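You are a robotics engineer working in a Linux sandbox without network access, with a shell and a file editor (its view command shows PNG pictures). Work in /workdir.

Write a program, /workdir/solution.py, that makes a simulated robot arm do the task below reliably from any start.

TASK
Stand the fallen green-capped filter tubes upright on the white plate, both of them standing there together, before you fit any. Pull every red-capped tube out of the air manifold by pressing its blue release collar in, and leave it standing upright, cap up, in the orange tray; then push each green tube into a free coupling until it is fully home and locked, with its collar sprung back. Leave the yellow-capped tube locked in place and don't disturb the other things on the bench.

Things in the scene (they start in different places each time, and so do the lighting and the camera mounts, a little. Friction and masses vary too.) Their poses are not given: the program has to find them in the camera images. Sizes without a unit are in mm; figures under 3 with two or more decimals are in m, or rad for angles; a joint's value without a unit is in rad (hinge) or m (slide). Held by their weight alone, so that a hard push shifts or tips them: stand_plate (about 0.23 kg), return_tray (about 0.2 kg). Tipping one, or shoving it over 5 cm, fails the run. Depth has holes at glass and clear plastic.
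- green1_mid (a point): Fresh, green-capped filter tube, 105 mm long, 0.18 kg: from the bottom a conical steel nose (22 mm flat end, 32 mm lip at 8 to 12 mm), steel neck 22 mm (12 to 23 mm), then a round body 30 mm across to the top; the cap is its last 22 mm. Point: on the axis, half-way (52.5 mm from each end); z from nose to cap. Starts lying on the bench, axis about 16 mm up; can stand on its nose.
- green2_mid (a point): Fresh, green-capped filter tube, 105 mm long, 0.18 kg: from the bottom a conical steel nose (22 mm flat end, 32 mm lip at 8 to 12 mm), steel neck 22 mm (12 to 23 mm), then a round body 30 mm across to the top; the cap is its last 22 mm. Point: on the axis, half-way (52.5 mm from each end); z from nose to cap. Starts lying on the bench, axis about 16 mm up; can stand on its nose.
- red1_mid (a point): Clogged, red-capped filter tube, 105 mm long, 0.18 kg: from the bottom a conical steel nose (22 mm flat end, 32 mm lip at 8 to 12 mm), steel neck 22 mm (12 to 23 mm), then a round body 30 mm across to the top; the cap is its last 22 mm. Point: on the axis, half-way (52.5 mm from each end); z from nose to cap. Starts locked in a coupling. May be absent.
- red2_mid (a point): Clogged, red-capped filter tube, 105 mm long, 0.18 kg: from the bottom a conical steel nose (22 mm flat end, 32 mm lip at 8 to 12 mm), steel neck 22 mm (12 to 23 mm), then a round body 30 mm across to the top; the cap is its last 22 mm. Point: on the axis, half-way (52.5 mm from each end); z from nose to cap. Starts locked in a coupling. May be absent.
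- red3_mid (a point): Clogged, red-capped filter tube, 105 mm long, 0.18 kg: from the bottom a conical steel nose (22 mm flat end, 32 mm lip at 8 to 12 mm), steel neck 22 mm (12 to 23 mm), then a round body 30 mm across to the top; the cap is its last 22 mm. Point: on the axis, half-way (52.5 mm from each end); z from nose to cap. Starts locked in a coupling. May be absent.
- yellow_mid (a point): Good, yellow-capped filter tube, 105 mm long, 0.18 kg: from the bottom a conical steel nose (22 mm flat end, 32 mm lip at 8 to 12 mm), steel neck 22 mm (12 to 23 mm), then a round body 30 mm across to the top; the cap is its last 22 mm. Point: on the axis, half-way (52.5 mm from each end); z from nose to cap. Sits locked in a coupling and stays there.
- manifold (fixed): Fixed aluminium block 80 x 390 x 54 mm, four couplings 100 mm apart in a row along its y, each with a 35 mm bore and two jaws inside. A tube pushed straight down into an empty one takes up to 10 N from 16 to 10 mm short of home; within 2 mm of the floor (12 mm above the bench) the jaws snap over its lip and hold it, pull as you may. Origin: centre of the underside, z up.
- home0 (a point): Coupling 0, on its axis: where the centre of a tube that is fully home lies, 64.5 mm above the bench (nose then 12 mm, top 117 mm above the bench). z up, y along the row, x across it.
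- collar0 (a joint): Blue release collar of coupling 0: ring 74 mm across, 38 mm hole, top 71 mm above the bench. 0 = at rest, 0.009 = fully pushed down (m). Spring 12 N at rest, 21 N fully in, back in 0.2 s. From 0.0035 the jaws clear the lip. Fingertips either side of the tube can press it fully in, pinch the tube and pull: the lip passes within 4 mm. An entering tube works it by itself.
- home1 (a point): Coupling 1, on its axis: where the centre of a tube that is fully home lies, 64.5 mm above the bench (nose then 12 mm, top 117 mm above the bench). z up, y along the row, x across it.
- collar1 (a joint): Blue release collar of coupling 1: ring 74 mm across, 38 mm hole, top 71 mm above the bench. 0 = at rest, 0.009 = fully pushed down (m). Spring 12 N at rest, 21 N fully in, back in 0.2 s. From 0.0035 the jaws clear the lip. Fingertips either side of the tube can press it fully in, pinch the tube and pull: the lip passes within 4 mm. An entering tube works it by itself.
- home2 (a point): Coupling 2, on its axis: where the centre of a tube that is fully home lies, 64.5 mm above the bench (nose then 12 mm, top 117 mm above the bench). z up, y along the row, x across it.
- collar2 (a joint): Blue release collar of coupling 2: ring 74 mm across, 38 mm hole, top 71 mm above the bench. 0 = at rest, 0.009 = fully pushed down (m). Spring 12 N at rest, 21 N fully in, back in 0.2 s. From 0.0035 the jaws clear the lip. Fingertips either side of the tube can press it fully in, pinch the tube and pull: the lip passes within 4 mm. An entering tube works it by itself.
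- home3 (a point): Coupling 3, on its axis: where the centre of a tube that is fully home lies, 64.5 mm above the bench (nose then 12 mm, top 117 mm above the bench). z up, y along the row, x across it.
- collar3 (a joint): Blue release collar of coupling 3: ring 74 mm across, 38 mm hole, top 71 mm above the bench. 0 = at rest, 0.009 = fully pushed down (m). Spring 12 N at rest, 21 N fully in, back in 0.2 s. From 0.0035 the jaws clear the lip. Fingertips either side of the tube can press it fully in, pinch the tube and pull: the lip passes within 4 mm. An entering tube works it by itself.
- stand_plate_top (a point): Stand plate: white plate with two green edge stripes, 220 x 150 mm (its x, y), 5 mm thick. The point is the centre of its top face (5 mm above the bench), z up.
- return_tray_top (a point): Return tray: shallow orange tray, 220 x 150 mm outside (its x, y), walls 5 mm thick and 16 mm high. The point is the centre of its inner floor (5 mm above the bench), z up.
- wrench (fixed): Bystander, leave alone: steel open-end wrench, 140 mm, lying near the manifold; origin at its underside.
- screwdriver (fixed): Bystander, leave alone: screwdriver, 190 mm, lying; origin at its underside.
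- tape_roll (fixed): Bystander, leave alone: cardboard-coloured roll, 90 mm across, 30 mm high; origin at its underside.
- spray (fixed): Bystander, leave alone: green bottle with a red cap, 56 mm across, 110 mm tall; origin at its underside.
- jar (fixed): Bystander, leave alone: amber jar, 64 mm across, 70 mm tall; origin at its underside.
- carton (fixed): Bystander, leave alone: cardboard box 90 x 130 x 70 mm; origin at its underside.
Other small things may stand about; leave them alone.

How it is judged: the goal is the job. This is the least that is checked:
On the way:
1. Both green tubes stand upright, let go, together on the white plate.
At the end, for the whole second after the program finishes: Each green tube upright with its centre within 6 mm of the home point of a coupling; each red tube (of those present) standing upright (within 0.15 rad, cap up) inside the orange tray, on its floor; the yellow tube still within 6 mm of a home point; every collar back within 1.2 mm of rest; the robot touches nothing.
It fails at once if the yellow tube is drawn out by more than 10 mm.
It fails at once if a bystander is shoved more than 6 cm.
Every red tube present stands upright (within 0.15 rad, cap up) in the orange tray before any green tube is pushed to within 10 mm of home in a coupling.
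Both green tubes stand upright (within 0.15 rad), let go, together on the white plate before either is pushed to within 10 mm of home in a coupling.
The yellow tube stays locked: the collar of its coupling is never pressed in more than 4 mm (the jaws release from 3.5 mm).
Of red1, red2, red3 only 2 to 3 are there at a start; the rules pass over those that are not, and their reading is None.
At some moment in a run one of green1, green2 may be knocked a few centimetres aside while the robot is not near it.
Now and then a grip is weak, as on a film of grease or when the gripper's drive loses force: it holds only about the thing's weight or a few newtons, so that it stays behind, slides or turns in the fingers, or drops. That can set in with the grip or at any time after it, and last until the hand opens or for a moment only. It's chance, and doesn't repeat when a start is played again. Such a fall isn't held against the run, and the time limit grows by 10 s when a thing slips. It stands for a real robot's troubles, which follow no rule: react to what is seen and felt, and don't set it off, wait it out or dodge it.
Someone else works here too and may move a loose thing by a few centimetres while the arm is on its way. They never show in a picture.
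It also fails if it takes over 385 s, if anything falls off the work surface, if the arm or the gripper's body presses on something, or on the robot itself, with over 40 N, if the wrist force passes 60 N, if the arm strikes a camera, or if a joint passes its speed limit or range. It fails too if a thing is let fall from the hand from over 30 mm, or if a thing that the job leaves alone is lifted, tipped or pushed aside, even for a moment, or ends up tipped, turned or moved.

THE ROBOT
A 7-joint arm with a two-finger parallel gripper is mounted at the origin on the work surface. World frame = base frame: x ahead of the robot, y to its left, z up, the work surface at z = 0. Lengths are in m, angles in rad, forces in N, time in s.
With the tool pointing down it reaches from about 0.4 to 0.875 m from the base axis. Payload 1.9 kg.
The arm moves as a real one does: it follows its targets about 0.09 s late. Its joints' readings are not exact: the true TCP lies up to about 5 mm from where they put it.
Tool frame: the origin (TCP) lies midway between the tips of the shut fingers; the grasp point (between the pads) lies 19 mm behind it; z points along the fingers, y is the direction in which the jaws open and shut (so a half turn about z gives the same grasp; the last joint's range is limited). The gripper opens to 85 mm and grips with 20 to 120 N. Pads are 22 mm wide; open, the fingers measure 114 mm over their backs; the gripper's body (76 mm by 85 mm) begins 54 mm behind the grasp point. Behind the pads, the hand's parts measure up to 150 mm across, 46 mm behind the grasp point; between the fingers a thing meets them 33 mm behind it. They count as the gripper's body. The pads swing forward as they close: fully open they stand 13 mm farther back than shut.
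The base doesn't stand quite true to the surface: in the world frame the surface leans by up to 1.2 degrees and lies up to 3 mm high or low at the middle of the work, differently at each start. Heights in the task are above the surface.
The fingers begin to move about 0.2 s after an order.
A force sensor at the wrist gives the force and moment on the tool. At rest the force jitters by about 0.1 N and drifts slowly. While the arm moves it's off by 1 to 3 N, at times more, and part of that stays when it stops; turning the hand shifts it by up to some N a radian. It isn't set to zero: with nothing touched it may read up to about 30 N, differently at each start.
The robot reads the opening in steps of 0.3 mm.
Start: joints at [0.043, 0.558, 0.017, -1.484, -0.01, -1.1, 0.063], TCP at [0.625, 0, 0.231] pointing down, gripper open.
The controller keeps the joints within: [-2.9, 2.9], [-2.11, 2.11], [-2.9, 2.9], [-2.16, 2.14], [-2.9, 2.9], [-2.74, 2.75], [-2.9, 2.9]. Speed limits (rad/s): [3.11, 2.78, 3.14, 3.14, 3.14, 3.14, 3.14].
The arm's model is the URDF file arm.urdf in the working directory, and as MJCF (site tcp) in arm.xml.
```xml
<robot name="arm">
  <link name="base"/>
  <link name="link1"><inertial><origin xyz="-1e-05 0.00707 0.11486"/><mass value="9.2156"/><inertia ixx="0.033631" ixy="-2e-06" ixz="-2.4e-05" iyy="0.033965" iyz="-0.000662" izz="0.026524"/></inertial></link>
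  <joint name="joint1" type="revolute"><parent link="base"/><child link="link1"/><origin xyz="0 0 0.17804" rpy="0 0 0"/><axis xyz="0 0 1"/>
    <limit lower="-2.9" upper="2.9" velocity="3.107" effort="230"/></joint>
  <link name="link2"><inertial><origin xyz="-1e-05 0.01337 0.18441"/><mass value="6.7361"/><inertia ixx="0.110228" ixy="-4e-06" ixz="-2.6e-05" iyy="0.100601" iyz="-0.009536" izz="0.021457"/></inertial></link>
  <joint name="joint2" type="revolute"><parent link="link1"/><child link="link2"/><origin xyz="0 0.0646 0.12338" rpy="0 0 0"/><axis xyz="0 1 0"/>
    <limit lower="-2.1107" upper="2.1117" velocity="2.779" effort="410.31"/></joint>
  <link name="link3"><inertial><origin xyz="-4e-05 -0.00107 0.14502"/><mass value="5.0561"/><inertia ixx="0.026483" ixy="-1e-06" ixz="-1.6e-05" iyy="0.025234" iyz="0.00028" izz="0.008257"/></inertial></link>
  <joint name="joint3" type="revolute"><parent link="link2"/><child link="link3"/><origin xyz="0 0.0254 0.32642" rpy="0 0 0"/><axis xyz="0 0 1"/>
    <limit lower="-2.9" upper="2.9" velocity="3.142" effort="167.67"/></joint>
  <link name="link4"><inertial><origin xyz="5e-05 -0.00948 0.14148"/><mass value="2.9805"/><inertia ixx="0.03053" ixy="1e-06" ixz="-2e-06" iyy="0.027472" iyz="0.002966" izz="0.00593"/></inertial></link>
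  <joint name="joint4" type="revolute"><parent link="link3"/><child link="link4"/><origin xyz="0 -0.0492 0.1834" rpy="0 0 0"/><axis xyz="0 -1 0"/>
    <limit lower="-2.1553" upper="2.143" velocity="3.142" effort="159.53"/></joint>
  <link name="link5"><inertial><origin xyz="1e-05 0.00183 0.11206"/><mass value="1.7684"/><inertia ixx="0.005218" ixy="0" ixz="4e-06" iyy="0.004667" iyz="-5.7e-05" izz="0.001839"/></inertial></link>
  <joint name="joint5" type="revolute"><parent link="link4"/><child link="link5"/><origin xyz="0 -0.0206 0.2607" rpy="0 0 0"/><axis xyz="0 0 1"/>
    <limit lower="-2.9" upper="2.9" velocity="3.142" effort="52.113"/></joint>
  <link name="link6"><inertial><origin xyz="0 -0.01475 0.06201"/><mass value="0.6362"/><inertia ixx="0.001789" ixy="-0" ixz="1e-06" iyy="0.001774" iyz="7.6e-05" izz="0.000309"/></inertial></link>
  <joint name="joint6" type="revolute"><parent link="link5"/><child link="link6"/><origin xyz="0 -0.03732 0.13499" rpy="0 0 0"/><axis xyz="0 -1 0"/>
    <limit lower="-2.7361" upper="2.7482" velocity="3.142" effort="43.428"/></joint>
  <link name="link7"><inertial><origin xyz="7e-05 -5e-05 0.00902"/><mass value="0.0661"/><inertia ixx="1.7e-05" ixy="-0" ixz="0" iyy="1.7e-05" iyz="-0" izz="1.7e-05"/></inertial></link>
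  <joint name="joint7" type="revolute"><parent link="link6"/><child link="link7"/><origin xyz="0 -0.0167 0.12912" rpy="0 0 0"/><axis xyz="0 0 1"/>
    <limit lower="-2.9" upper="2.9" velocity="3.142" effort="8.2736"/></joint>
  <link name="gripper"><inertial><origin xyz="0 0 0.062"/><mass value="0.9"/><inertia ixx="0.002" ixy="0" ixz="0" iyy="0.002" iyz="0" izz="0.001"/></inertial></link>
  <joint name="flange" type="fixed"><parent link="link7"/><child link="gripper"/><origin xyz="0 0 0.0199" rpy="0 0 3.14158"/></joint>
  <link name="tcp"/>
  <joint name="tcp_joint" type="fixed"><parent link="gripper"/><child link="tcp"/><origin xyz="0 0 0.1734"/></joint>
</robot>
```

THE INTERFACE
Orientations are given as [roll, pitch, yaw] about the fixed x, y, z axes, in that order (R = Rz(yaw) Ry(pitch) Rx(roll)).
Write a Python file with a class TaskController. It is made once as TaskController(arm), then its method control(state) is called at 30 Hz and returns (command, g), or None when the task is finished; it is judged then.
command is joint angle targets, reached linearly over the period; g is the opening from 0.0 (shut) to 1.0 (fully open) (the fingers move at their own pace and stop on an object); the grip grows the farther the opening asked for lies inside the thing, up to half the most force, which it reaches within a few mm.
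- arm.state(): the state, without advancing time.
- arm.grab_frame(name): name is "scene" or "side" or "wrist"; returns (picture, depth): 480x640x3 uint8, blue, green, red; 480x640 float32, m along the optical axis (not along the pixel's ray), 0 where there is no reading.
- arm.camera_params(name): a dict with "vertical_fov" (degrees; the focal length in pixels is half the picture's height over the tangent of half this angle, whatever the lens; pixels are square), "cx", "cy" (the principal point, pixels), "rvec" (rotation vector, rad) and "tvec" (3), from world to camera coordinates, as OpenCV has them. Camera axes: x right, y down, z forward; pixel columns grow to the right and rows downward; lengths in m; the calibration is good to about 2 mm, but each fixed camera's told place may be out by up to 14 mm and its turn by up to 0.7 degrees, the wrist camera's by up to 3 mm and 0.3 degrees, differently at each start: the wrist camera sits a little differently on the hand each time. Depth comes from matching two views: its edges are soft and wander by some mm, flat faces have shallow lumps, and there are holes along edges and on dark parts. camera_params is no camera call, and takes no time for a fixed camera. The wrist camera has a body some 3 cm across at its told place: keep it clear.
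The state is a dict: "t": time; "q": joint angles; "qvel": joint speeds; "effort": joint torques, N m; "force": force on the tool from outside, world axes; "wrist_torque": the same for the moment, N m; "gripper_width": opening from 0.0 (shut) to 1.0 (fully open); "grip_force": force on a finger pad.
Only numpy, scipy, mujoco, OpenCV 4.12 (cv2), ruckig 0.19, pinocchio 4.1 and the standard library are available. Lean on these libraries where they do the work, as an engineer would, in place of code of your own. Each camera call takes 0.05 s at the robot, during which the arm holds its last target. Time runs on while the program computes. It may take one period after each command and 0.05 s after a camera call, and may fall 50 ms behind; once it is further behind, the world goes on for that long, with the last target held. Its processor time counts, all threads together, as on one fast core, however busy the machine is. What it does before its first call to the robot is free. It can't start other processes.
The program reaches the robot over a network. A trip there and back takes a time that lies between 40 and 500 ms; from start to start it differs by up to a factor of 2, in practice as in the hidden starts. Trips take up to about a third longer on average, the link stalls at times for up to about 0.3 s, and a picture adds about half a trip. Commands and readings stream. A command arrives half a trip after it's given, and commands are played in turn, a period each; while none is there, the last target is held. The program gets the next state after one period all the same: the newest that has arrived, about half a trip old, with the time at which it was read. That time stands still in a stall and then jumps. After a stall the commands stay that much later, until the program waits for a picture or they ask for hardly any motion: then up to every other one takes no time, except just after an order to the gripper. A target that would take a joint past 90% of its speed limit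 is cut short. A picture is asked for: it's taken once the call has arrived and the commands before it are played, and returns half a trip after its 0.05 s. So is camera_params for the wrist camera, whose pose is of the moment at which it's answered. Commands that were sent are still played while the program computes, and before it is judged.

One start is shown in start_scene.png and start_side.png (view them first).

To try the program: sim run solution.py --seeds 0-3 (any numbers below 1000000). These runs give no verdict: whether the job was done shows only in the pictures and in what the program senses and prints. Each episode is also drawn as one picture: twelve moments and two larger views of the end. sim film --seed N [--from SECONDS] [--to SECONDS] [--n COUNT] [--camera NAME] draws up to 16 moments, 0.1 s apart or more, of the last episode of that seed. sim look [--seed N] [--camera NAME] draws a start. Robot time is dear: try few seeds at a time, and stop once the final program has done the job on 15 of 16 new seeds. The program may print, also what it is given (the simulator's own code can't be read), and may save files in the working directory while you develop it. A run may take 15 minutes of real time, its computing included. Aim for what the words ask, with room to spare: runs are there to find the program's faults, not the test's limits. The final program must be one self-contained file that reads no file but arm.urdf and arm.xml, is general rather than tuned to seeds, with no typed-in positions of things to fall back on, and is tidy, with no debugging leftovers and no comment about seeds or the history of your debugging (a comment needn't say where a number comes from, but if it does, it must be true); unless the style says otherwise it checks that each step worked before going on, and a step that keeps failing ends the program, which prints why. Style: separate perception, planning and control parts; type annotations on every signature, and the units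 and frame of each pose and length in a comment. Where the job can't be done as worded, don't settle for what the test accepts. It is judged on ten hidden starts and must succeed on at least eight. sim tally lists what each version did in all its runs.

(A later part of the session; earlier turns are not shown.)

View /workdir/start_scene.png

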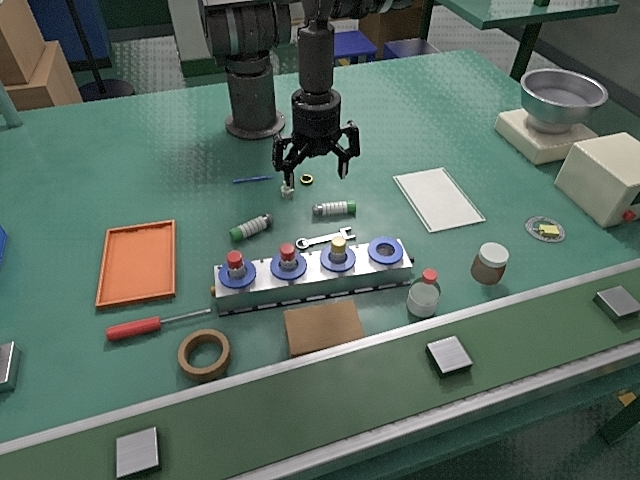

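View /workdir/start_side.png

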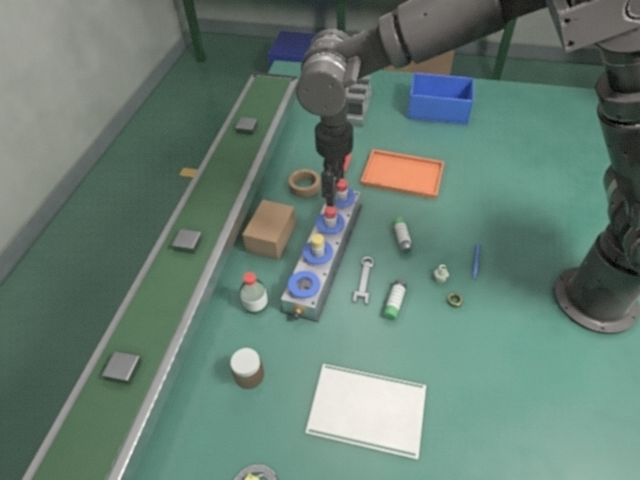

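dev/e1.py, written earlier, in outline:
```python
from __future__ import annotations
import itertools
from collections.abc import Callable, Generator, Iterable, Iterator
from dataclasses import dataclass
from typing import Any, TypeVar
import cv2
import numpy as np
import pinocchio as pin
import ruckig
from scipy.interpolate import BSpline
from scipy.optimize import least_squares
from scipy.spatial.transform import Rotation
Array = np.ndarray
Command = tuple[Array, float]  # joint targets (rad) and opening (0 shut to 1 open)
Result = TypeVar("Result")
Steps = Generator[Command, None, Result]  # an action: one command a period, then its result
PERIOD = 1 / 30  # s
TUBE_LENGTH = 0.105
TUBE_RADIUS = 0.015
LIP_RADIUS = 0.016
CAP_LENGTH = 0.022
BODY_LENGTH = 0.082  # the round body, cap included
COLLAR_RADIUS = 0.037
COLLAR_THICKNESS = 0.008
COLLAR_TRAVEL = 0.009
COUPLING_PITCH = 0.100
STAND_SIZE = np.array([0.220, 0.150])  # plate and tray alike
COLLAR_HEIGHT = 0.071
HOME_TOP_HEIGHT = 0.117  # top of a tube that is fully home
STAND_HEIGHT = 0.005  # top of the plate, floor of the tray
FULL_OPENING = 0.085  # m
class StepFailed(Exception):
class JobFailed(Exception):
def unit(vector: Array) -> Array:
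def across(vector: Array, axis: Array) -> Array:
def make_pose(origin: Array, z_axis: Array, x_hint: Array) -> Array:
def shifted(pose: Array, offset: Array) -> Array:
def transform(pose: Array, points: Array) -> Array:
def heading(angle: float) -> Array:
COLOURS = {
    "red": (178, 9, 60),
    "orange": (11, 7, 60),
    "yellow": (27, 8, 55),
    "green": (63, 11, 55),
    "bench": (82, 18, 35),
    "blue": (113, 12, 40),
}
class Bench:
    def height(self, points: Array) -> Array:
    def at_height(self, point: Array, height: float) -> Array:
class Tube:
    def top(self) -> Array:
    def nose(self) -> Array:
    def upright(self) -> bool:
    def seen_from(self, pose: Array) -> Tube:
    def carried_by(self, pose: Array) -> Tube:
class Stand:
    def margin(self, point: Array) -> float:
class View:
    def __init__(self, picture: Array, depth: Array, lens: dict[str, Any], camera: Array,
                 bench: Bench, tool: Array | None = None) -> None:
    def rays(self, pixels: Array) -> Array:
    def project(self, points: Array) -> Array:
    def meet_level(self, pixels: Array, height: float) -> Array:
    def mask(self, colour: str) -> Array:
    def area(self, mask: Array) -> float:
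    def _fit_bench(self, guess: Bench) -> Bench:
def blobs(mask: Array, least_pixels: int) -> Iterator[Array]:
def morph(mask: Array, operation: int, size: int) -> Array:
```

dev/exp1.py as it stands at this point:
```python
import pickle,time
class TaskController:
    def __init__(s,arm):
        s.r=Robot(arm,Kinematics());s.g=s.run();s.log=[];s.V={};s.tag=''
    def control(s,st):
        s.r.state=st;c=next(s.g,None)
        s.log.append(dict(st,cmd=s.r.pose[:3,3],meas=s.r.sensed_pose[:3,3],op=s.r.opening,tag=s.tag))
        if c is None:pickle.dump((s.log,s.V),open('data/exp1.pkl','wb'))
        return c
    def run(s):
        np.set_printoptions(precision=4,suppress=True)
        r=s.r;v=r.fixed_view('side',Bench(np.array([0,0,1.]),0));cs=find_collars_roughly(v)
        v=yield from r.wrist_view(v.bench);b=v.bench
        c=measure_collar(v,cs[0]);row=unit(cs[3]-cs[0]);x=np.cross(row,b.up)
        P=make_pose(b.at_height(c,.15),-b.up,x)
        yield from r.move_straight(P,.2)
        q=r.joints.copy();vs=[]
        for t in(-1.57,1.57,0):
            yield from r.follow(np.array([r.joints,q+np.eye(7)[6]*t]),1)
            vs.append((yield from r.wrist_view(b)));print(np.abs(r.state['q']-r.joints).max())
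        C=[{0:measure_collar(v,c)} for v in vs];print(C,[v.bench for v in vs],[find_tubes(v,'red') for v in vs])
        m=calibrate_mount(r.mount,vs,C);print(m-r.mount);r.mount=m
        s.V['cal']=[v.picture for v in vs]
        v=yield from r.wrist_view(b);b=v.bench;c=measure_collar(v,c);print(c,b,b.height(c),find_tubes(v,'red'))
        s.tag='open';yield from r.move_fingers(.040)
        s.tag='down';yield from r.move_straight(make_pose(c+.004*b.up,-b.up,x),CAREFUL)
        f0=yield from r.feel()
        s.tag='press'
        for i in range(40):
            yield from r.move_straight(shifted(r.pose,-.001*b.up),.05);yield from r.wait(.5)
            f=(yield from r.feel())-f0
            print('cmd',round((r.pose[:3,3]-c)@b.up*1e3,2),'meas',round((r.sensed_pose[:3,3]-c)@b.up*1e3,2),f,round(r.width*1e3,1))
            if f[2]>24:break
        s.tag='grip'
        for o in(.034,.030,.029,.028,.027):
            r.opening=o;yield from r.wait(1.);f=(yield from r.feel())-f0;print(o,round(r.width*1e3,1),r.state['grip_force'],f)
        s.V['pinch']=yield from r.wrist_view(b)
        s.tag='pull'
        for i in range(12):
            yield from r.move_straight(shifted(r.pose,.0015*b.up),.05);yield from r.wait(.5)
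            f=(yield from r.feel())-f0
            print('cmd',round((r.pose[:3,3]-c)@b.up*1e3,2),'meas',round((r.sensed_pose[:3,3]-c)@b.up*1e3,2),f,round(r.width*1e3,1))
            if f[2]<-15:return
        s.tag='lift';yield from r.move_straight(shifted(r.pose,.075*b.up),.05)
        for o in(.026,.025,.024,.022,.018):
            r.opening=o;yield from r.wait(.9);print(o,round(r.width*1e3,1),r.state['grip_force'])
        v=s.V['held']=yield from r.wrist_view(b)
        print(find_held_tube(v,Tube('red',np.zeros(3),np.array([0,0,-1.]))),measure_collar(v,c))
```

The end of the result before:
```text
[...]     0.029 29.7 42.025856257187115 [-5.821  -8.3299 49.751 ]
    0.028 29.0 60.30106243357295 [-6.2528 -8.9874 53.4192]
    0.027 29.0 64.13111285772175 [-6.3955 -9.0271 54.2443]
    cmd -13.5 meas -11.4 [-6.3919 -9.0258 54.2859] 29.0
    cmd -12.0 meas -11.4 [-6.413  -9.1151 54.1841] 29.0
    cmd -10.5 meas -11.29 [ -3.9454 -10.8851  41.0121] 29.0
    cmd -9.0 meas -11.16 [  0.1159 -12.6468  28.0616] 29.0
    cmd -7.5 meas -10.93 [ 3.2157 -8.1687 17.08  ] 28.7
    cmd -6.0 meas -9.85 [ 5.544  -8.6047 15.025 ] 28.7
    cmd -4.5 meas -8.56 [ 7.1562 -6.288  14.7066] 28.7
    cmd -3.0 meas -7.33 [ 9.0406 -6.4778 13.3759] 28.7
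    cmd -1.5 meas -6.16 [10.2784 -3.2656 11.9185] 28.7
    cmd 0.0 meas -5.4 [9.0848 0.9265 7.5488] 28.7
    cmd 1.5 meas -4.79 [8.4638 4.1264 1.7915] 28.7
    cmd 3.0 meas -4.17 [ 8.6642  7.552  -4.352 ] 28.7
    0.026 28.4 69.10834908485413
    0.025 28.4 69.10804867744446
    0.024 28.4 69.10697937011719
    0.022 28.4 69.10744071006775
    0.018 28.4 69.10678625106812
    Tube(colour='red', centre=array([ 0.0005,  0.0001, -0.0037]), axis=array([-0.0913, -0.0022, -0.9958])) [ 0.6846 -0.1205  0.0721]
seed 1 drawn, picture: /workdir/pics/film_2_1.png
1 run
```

```bash
cd /workdir; python3 -c "import matplotlib" ; cat > dev/plot.py <<'E'
import numpy as np,cv2
def plot(t,panels,fn,W=1500,Hh=230):
    out=[];cols=[(0,0,220),(0,150,0),(220,0,0),(0,150,200),(160,0,160),(150,150,0),(80,80,80)]
    t=np.asarray(t,float)
    for name,Y in panels:
        Y=np.asarray(Y,float).reshape(len(t),-1);im=np.full((Hh,W,3),255,'u1');lo,hi=Y.min(),Y.max()+1e-9
        X=60+(t-t[0])/(t[-1]-t[0])*(W-70)
        for v in np.linspace(lo,hi,5):
            y=int(Hh-15-(v-lo)/(hi-lo)*(Hh-30));cv2.line(im,(60,y),(W,y),(225,)*3);cv2.putText(im,f'{v:.1f}',(0,y+4),0,.4,(0,0,0))
        for v in np.linspace(t[0],t[-1],13):cv2.putText(im,f'{v:.1f}',(int(45+(v-t[0])/(t[-1]-t[0])*(W-80)),Hh-2),0,.4,(0,0,0))
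        for k in range(Y.shape[1]):cv2.polylines(im,[np.c_[X,Hh-15-(Y[:,k]-lo)/(hi-lo)*(Hh-30)].astype('i4')],False,cols[k%7],1,cv2.LINE_AA)
        cv2.putText(im,name,(70,14),0,.5,(0,0,0));out.append(im)
    cv2.imwrite(fn,np.vstack(out))
E
cat > dev/d.py <<'E'
import sys;sys.path.insert(0,'dev')
from e1 import *
from plot import plot
L,V=pickle.load(open('data/exp1.pkl','rb'));L=[l for l in L if l['t']>11]
g=lambda k:np.array([l[k] for l in L])
K=Kinematics();R=K.tool_pose(np.array(L[100]['q']));
t=g('t');e=g('effort')
plot(t,[('cmd-meas mm',1e3*(g('cmd')-g('meas')).clip(-.008,.008)),('z',(1e3*np.c_[g('cmd')[:,2],g('meas')[:,2]]).clip(0,82)),('F',g('force')-g('force')[0]),('effort',e-e[100]),('grip',np.c_[g('grip_force'),85*g('gripper_width')].clip(0,70))],'m.png')
cv2.imwrite('m2.png',np.vstack([np.hstack([V['cal'][0],V['cal'][2]]),np.hstack([V['pinch'],V['held']])]))
E
python3 dev/d.py
```

View /workdir/m.png

View /workdir/m2.png

```text
Traceback (most recent call last):
  File "<string>", line 1, in <module>
    import matplotlib
ModuleNotFoundError: No module named 'matplotlib'
```

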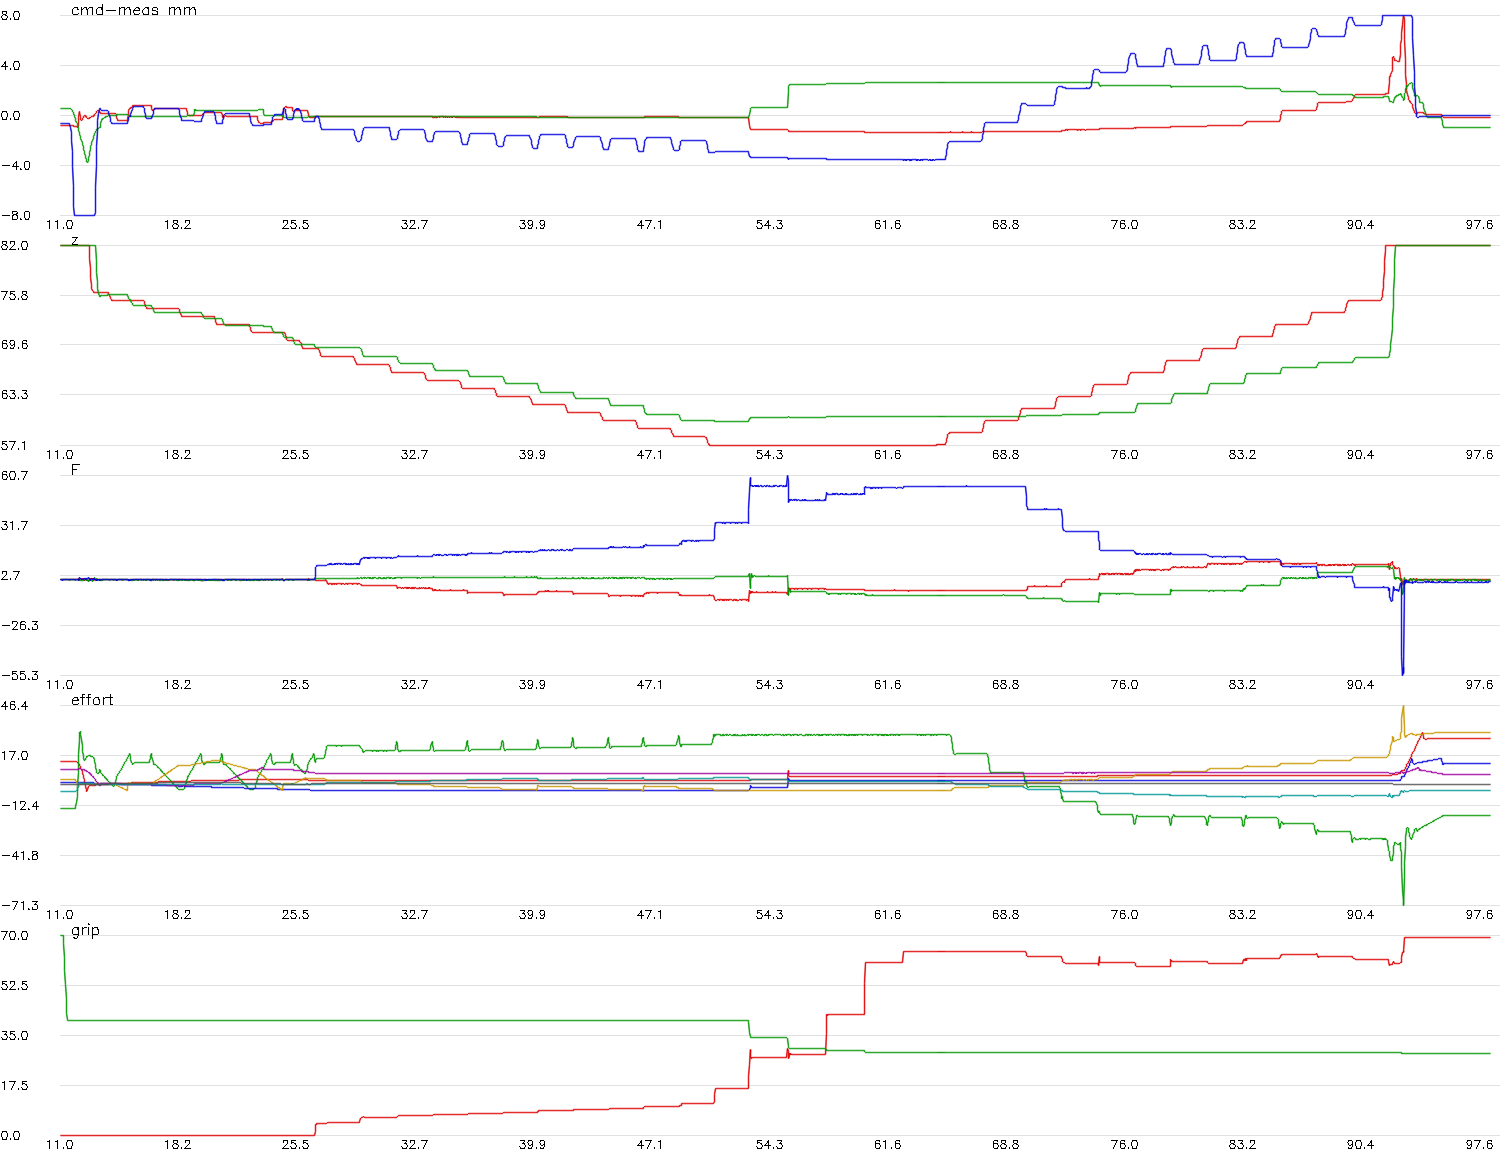

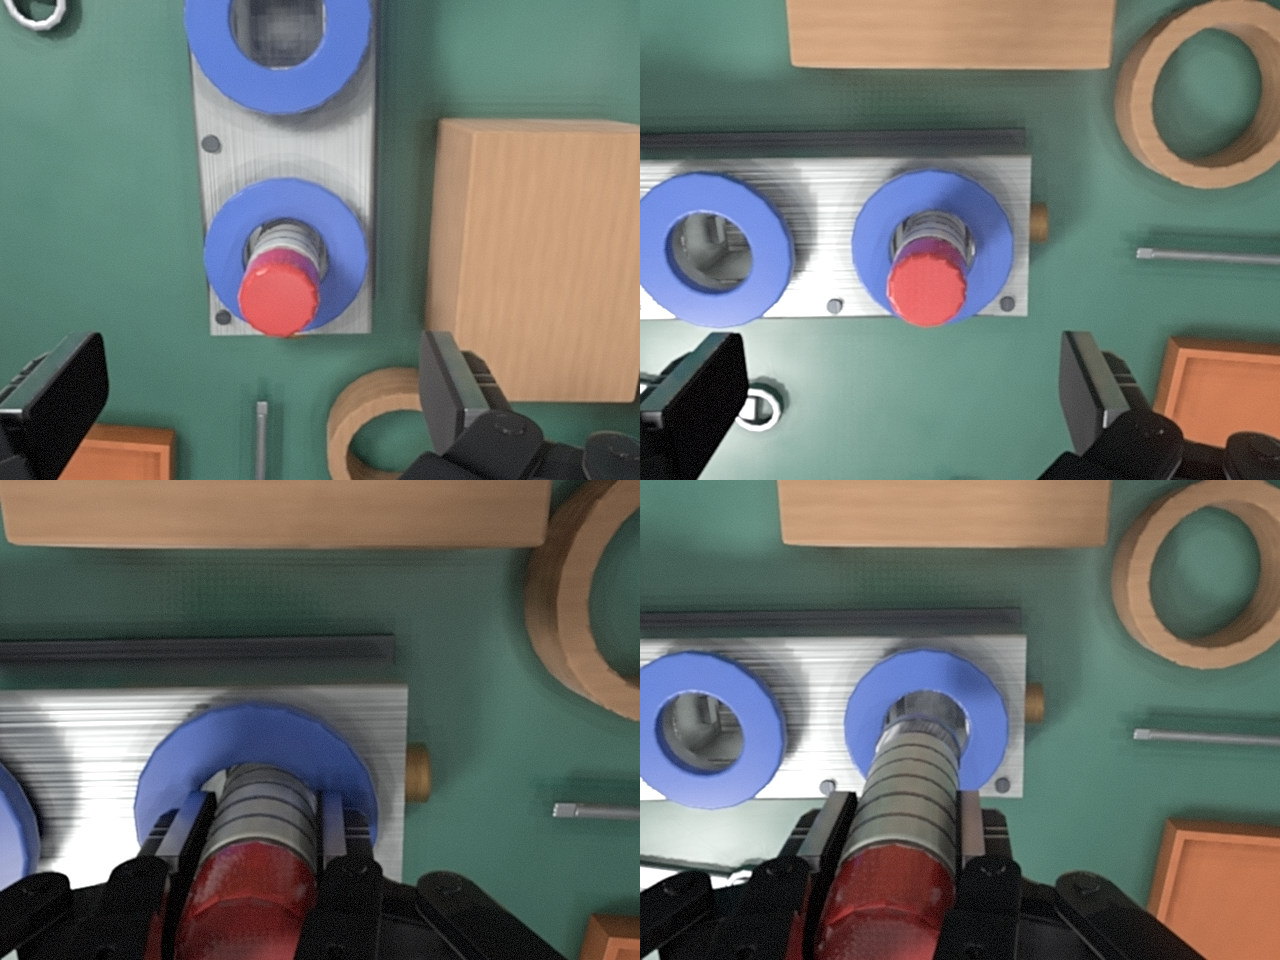

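```bash
cd /workdir; cat > dev/d2.py <<'E'
import sys;sys.path.insert(0,'dev')
from e1 import *
np.set_printoptions(precision=2,suppress=True,linewidth=200)
L,V=pickle.load(open('data/exp1.pkl','rb'))
K=Kinematics();up=unit(np.array([.0084,.0045,1]))
q0=np.array([l for l in L if l['t']>14][0]['q']);x=K.tool_pose(q0)[:3,0]
f0=[l for l in L if l['t']>14][0]['force'];ref=None
for i,l in enumerate(L[:-1]):
    if l['t']>14 and (np.abs(L[i+1]['cmd']-l['cmd']).max()>1e-5 and np.abs(L[i-5]['cmd']-l['cmd']).max()<1e-6 or L[i+1]['op']!=l['op']):
        q=np.array(l['q']);qc=K.solve(make_pose(l['cmd'],-up,x),q0)
        J=pin.computeFrameJacobian(K.model,K.data,q,K.tcp,pin.LOCAL_WORLD_ALIGNED)
        G=pin.computeGeneralizedGravity(K.model,K.data,q);F=np.array(l['force'])-f0
        print(round(l['t'],1),l['tag'],'dq',1e3*(qc-q)[[0,1,3,5]],'q',1e3*(q-q0)[[0,1,3,5]],'tau-g',(l['effort']-G)[[0,1,3,5]],'fric',(l['effort']-G+J[:3].T@F)[[0,1,3,5]],F)
print(J[:3])
E
python3 dev/d2.py
```

```text
52.2 press dq [-0.16  2.91 -3.06  6.93] q [ 0.   19.9  -6.   25.36] tau-g [-11.05  39.66 -16.97   6.02] fric [-11.25  19.58 -13.75   2.04] [-11.95   1.8   33.11]
54.6 grip dq [ 0.03  3.28 -3.38  4.26] q [-0.19 19.52 -5.68 28.04] tau-g [-10.37  39.67 -16.98   4.46] fric [-9.76  3.68 -4.68  1.9 ] [-7.43  2.21 54.37]
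56.9 grip dq [ 0.79  3.17 -3.36  2.49] q [-0.95 19.63 -5.7  29.81] tau-g [ -8.44  39.67 -16.97   3.45] fric [-13.56   8.5   -5.35   1.86] [-5.47 -6.49 46.35]
59.2 grip dq [ 0.82  3.23 -3.4   2.5 ] q [-0.98 19.58 -5.67 29.8 ] tau-g [ -8.44  39.66 -16.98   3.44] fric [-14.7    6.21  -4.43   1.78] [-5.87 -8.08 49.69]
61.6 grip dq [ 0.83  3.28 -3.43  2.52] q [-1.   19.52 -5.64 29.78] tau-g [ -8.43  39.67 -16.97   3.44] fric [-15.18   3.67  -3.4    1.7 ] [-6.18 -8.72 53.42]
92.9 lift dq [  1.52  -9.47   8.84 -17.8 ] q [  -0.79  -72.25   43.96 -116.25] tau-g [  4.2  -24.22  14.9   -2.02] fric [  4.06 -23.13  14.37  -2.02] [-0.03 -0.19 -1.57]
93.8 lift dq [-0.16  0.22  0.09  0.  ] q [   0.89  -81.94   52.71 -134.05] tau-g [ 13.46 -16.34  14.81  -1.96] fric [ 13.52 -15.52  14.24  -2.08] [-0.36  0.15 -1.09]
94.7 lift dq [-0.26  0.22  0.08  0.  ] q [   0.98  -81.94   52.72 -134.05] tau-g [ 13.79 -11.48  15.6   -1.96] fric [ 13.61 -10.56  15.06  -2.02] [-0.22 -0.21 -1.29]
95.6 lift dq [-0.28  0.22  0.08  0.  ] q [   1.01  -81.94   52.72 -134.05] tau-g [ 13.78 -10.64  15.74  -1.96] fric [13.88 -9.75 15.19 -2.04] [-0.24  0.18 -1.23]
96.5 lift dq [-0.28  0.22  0.08  0.  ] q [   1.01  -81.94   52.72 -134.05] tau-g [ 13.78 -10.65  15.74  -1.96] fric [13.77 -9.79 15.26 -2.  ] [-0.14  0.01 -1.2 ]
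[[ 0.12 -0.15  0.16  0.51  0.    0.32  0.  ]
 [ 0.69  0.02  0.59 -0.07  0.28 -0.03  0.  ]
 [-0.   -0.7  -0.08  0.34 -0.05 -0.   -0.  ]]
```

```bash
cd /workdir; sed -i "s/    if l\['t'\]>14 and .*/    if l['t']>20 and i%62==0:/" dev/d2.py; python3 dev/d2.py
```

```text
22.0 press dq [-0.03 -0.44 -0.3  -0.01] q [ 0.    4.81 -1.74  6.86] tau-g [-10.57  12.42  -3.52   1.95] fric [-10.61  12.32  -3.58   1.88] [-0.22 -0.01  0.21]
24.1 press dq [-0.04 -0.41 -0.8  -0.02] q [ 0.    5.99 -1.75  8.58] tau-g [-10.47  22.7  -14.05   1.94] fric [-10.37  22.76 -14.21   1.85] [-0.27  0.2   0.01]
26.1 press dq [-0.06  0.77  0.01  0.06] q [ 0.    7.23 -3.55 11.92] tau-g [-10.61  23.81 -10.3    1.98] fric [-10.45  23.77 -10.35   1.94] [-0.1   0.25  0.1 ]
28.2 press dq [-0.08  1.41 -0.53  1.55] q [ 0.01  7.81 -3.5  12.14] tau-g [-10.73  32.83 -11.35   2.9 ] fric [-10.23  27.06 -10.03   2.01] [-2.56  1.17  9.21]
30.3 press dq [-0.09  0.97 -1.03  2.11] q [ 0.02  9.48 -3.48 13.28] tau-g [-10.75  29.93 -12.46   3.23] fric [-10.43  21.98 -10.69   1.97] [-3.7   1.11 12.73]
32.3 press dq [-0.09  1.02 -1.49  2.91] q [ 0.01 10.65 -3.5  14.19] tau-g [-10.78  30.21 -13.54   3.69] fric [-10.57  21.92 -12.34   1.94] [-5.23  1.22 13.73]
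34.4 press dq [-0.1   1.07 -1.95  3.7 ] q [ 0.01 11.83 -3.52 15.1 ] tau-g [-10.79  30.46 -14.64   4.15] fric [-10.61  21.96 -13.86   2.03] [-6.34  1.38 14.42]
36.5 press dq [-0.1   1.12 -2.4   4.48] q [ 0.01 13.01 -3.53 16.01] tau-g [-10.84  30.72 -15.69   4.62] fric [-10.73  21.76 -15.35   2.05] [-7.7   1.51 15.55]
38.5 press dq [-0.11  1.17 -2.85  5.26] q [ 0.   14.19 -3.55 16.93] tau-g [-10.86  30.95 -16.75   5.08] fric [-10.84  21.76 -16.89   2.11] [-8.94  1.61 16.31]
40.6 press dq [-0.11  1.39 -2.01  4.09] q [-0.   15.2  -4.84 19.79] tau-g [-10.88  32.13 -14.72   4.38] fric [-10.98  21.77 -13.44   2.05] [-7.02  1.09 17.34]
42.7 press dq [-0.12  1.44 -2.45  4.84] q [-0.01 16.39 -4.86 20.72] tau-g [-10.91  32.33 -15.76   4.82] fric [-11.06  21.7  -14.94   2.08] [-8.26  1.24 18.17]
44.7 press dq [-0.13  1.49 -2.88  5.6 ] q [-0.01 17.58 -4.87 21.65] tau-g [-10.95  32.6  -16.79   5.26] fric [-11.28  21.74 -16.43   2.13] [-9.48  1.19 18.93]
46.8 press dq [-0.13  1.7  -2.14  4.57] q [-0.01 18.62 -6.05 24.37] tau-g [-10.97  33.68 -14.99   4.66] fric [-11.4   21.76 -13.39   2.06] [-7.84  0.75 19.88]
48.9 press dq [-0.14  1.8  -2.58  5.37] q [-0.01 19.75 -6.06 25.25] tau-g [-11.02  34.11 -15.98   5.12] fric [-11.48  20.78 -14.46   2.05] [-9.29  0.96 22.43]
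50.9 press dq [-0.16  2.9  -3.07  6.93] q [ 0.   19.9  -6.   25.36] tau-g [-11.03  39.68 -16.97   6.03] fric [-11.14  19.69 -13.82   2.03] [-11.98   1.95  32.98]
53.0 grip dq [ 0.05  3.28 -3.39  4.26] q [-0.21 19.52 -5.68 28.04] tau-g [-10.38  39.66 -16.98   4.48] fric [-9.44  3.53 -4.57  1.95] [-7.29  2.66 54.55]
55.1 grip dq [ 0.03  3.28 -3.38  4.26] q [-0.19 19.52 -5.68 28.04] tau-g [-10.38  39.68 -16.97   4.45] fric [-9.81  3.66 -4.69  1.87] [-7.52  2.16 54.44]
57.1 grip dq [ 0.79  3.17 -3.36  2.49] q [-0.95 19.63 -5.7  29.81] tau-g [ -8.44  39.67 -16.97   3.44] fric [-13.73   8.51  -5.34   1.87] [-5.47 -6.74 46.32]
59.2 grip dq [ 0.82  3.23 -3.4   2.5 ] q [-0.98 19.58 -5.67 29.8 ] tau-g [ -8.44  39.67 -16.98   3.43] fric [-14.77   6.12  -4.43   1.75] [-5.96 -8.15 49.85]
61.3 grip dq [ 0.84  3.28 -3.43  2.52] q [-1.   19.52 -5.64 29.78] tau-g [ -8.44  39.67 -16.97   3.44] fric [-15.31   3.66  -3.51   1.62] [-6.45 -8.86 53.51]
63.3 grip dq [ 0.84  3.3  -3.43  2.53] q [-1.   19.51 -5.64 29.77] tau-g [ -8.44  39.67 -16.98   3.43] fric [-15.29   3.15  -3.29   1.62] [-6.43 -8.83 54.24]
65.9 pull dq [ 0.85  1.42 -2.79  0.01] q [-1.   19.51 -5.63 29.77] tau-g [ -8.4   28.7  -15.5    1.89] fric [-15.39  -7.81  -1.82   0.06] [-6.47 -9.03 54.24]
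67.9 pull dq [ 0.87 -0.44 -2.13 -2.51] q [-1.   19.51 -5.63 29.77] tau-g [ -8.37  17.76 -14.     0.31] fric [-15.33 -18.8   -0.27  -1.49] [-6.41 -9.   54.29]
70.0 pull dq [ 0.9  -2.1  -1.37 -4.91] q [-1.02 19.3  -5.72 29.64] tau-g [ -8.31   9.22 -12.46  -1.11] fric [-16.14 -18.67  -1.38  -2.08] [ -4.04 -10.69  40.94]
72.1 pull dq [ 0.94 -3.74 -0.64 -7.12] q [-1.05 19.09 -5.77 29.31] tau-g [ -8.26   0.72 -10.92  -2.38] fric [-16.75 -19.19  -1.44  -2.01] [ -0.1  -12.36  28.07]
74.1 pull dq [ 0.84 -5.2   0.13 -9.07] q [-0.93 18.71 -5.84 28.72] tau-g [-8.22 -6.98 -9.33 -3.53] fric [-13.26 -19.84  -1.75  -2.28] [ 3.11 -7.9  17.04]
76.2 pull dq [  0.86  -6.27   0.8  -10.78] q [-0.94 17.93 -5.82 27.89] tau-g [-8.18 -9.03 -7.85 -4.21] fric [-13.13 -20.93   0.32  -2.26] [ 5.27 -8.16 14.92]
78.3 pull dq [  0.87  -7.34   1.52 -12.78] q [-0.93 17.16 -5.82 27.33] tau-g [ -8.17 -13.33  -7.19  -4.62] fric [-13.21 -25.31   1.21  -2.53] [ 5.66 -8.37 14.9 ]
80.3 pull dq [  0.83  -7.31   2.22 -13.57] q [-0.88 15.3  -5.8  25.56] tau-g [-8.14 -8.41 -6.11 -4.67] fric [-11.38 -20.53   2.93  -2.17] [ 7.2  -6.01 14.7 ]
82.4 pull dq [  0.84  -7.11   2.83 -14.31] q [-0.88 13.55 -5.77 24.14] tau-g [-8.08 -8.84 -4.46 -5.32] fric [-11.26 -20.4    5.16  -2.24] [ 8.96 -6.25 13.31]
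84.5 pull dq [  0.77  -5.93   3.04 -12.65] q [-0.81 11.84 -5.78 21.73] tau-g [-8.03 -9.39 -2.77 -5.41] fric [ -8.95 -20.17   6.9   -2.04] [10.21 -3.17 11.92]
86.5 pull dq [  0.7   -6.34   3.77 -11.55] q [-0.73 10.69 -5.86 18.42] tau-g [ -8.01 -12.83  -1.07  -4.98] fric [ -6.11 -20.05   6.18  -2.17] [8.96 1.17 7.45]
88.6 pull dq [  0.66  -7.23   4.61 -11.35] q [-0.67  9.76 -5.94 15.64] tau-g [ -7.95 -17.42   0.67  -4.86] fric [ -3.86 -20.44   5.6   -2.34] [8.38 4.49 1.75]
90.7 pull dq [  0.6   -8.09   5.45 -11.51] q [-0.6   8.81 -6.   13.23] tau-g [ -7.92 -21.88   2.42  -4.96] fric [ -1.59 -20.64   5.28  -2.52] [ 8.42  7.76 -4.26]
92.7 lift dq [  1.51 -16.84  15.86 -32.29] q [  -0.8   -64.04   36.2  -100.18] tau-g [  0.8  -21.1   14.81  -2.05] fric [  0.16 -19.89  13.94  -2.25] [-0.74 -0.8  -1.59]
94.8 lift dq [-0.29  0.22  0.08  0.  ] q [   1.02  -81.93   52.72 -134.05] tau-g [ 13.79 -10.94  15.69  -1.96] fric [13.99 -9.96 15.13 -2.01] [-0.13  0.31 -1.37]
96.9 lift dq [-0.28  0.22  0.09 -0.  ] q [   1.01  -81.93   52.71 -134.05] tau-g [ 13.77 -10.65  15.74  -1.95] fric [13.64 -9.61 15.14 -2.02] [-0.22 -0.15 -1.45]
[[ 0.12 -0.15  0.16  0.51  0.    0.32  0.  ]
 [ 0.69  0.02  0.59 -0.07  0.28 -0.03 -0.  ]
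 [-0.   -0.7  -0.08  0.34 -0.05 -0.   -0.  ]]
```

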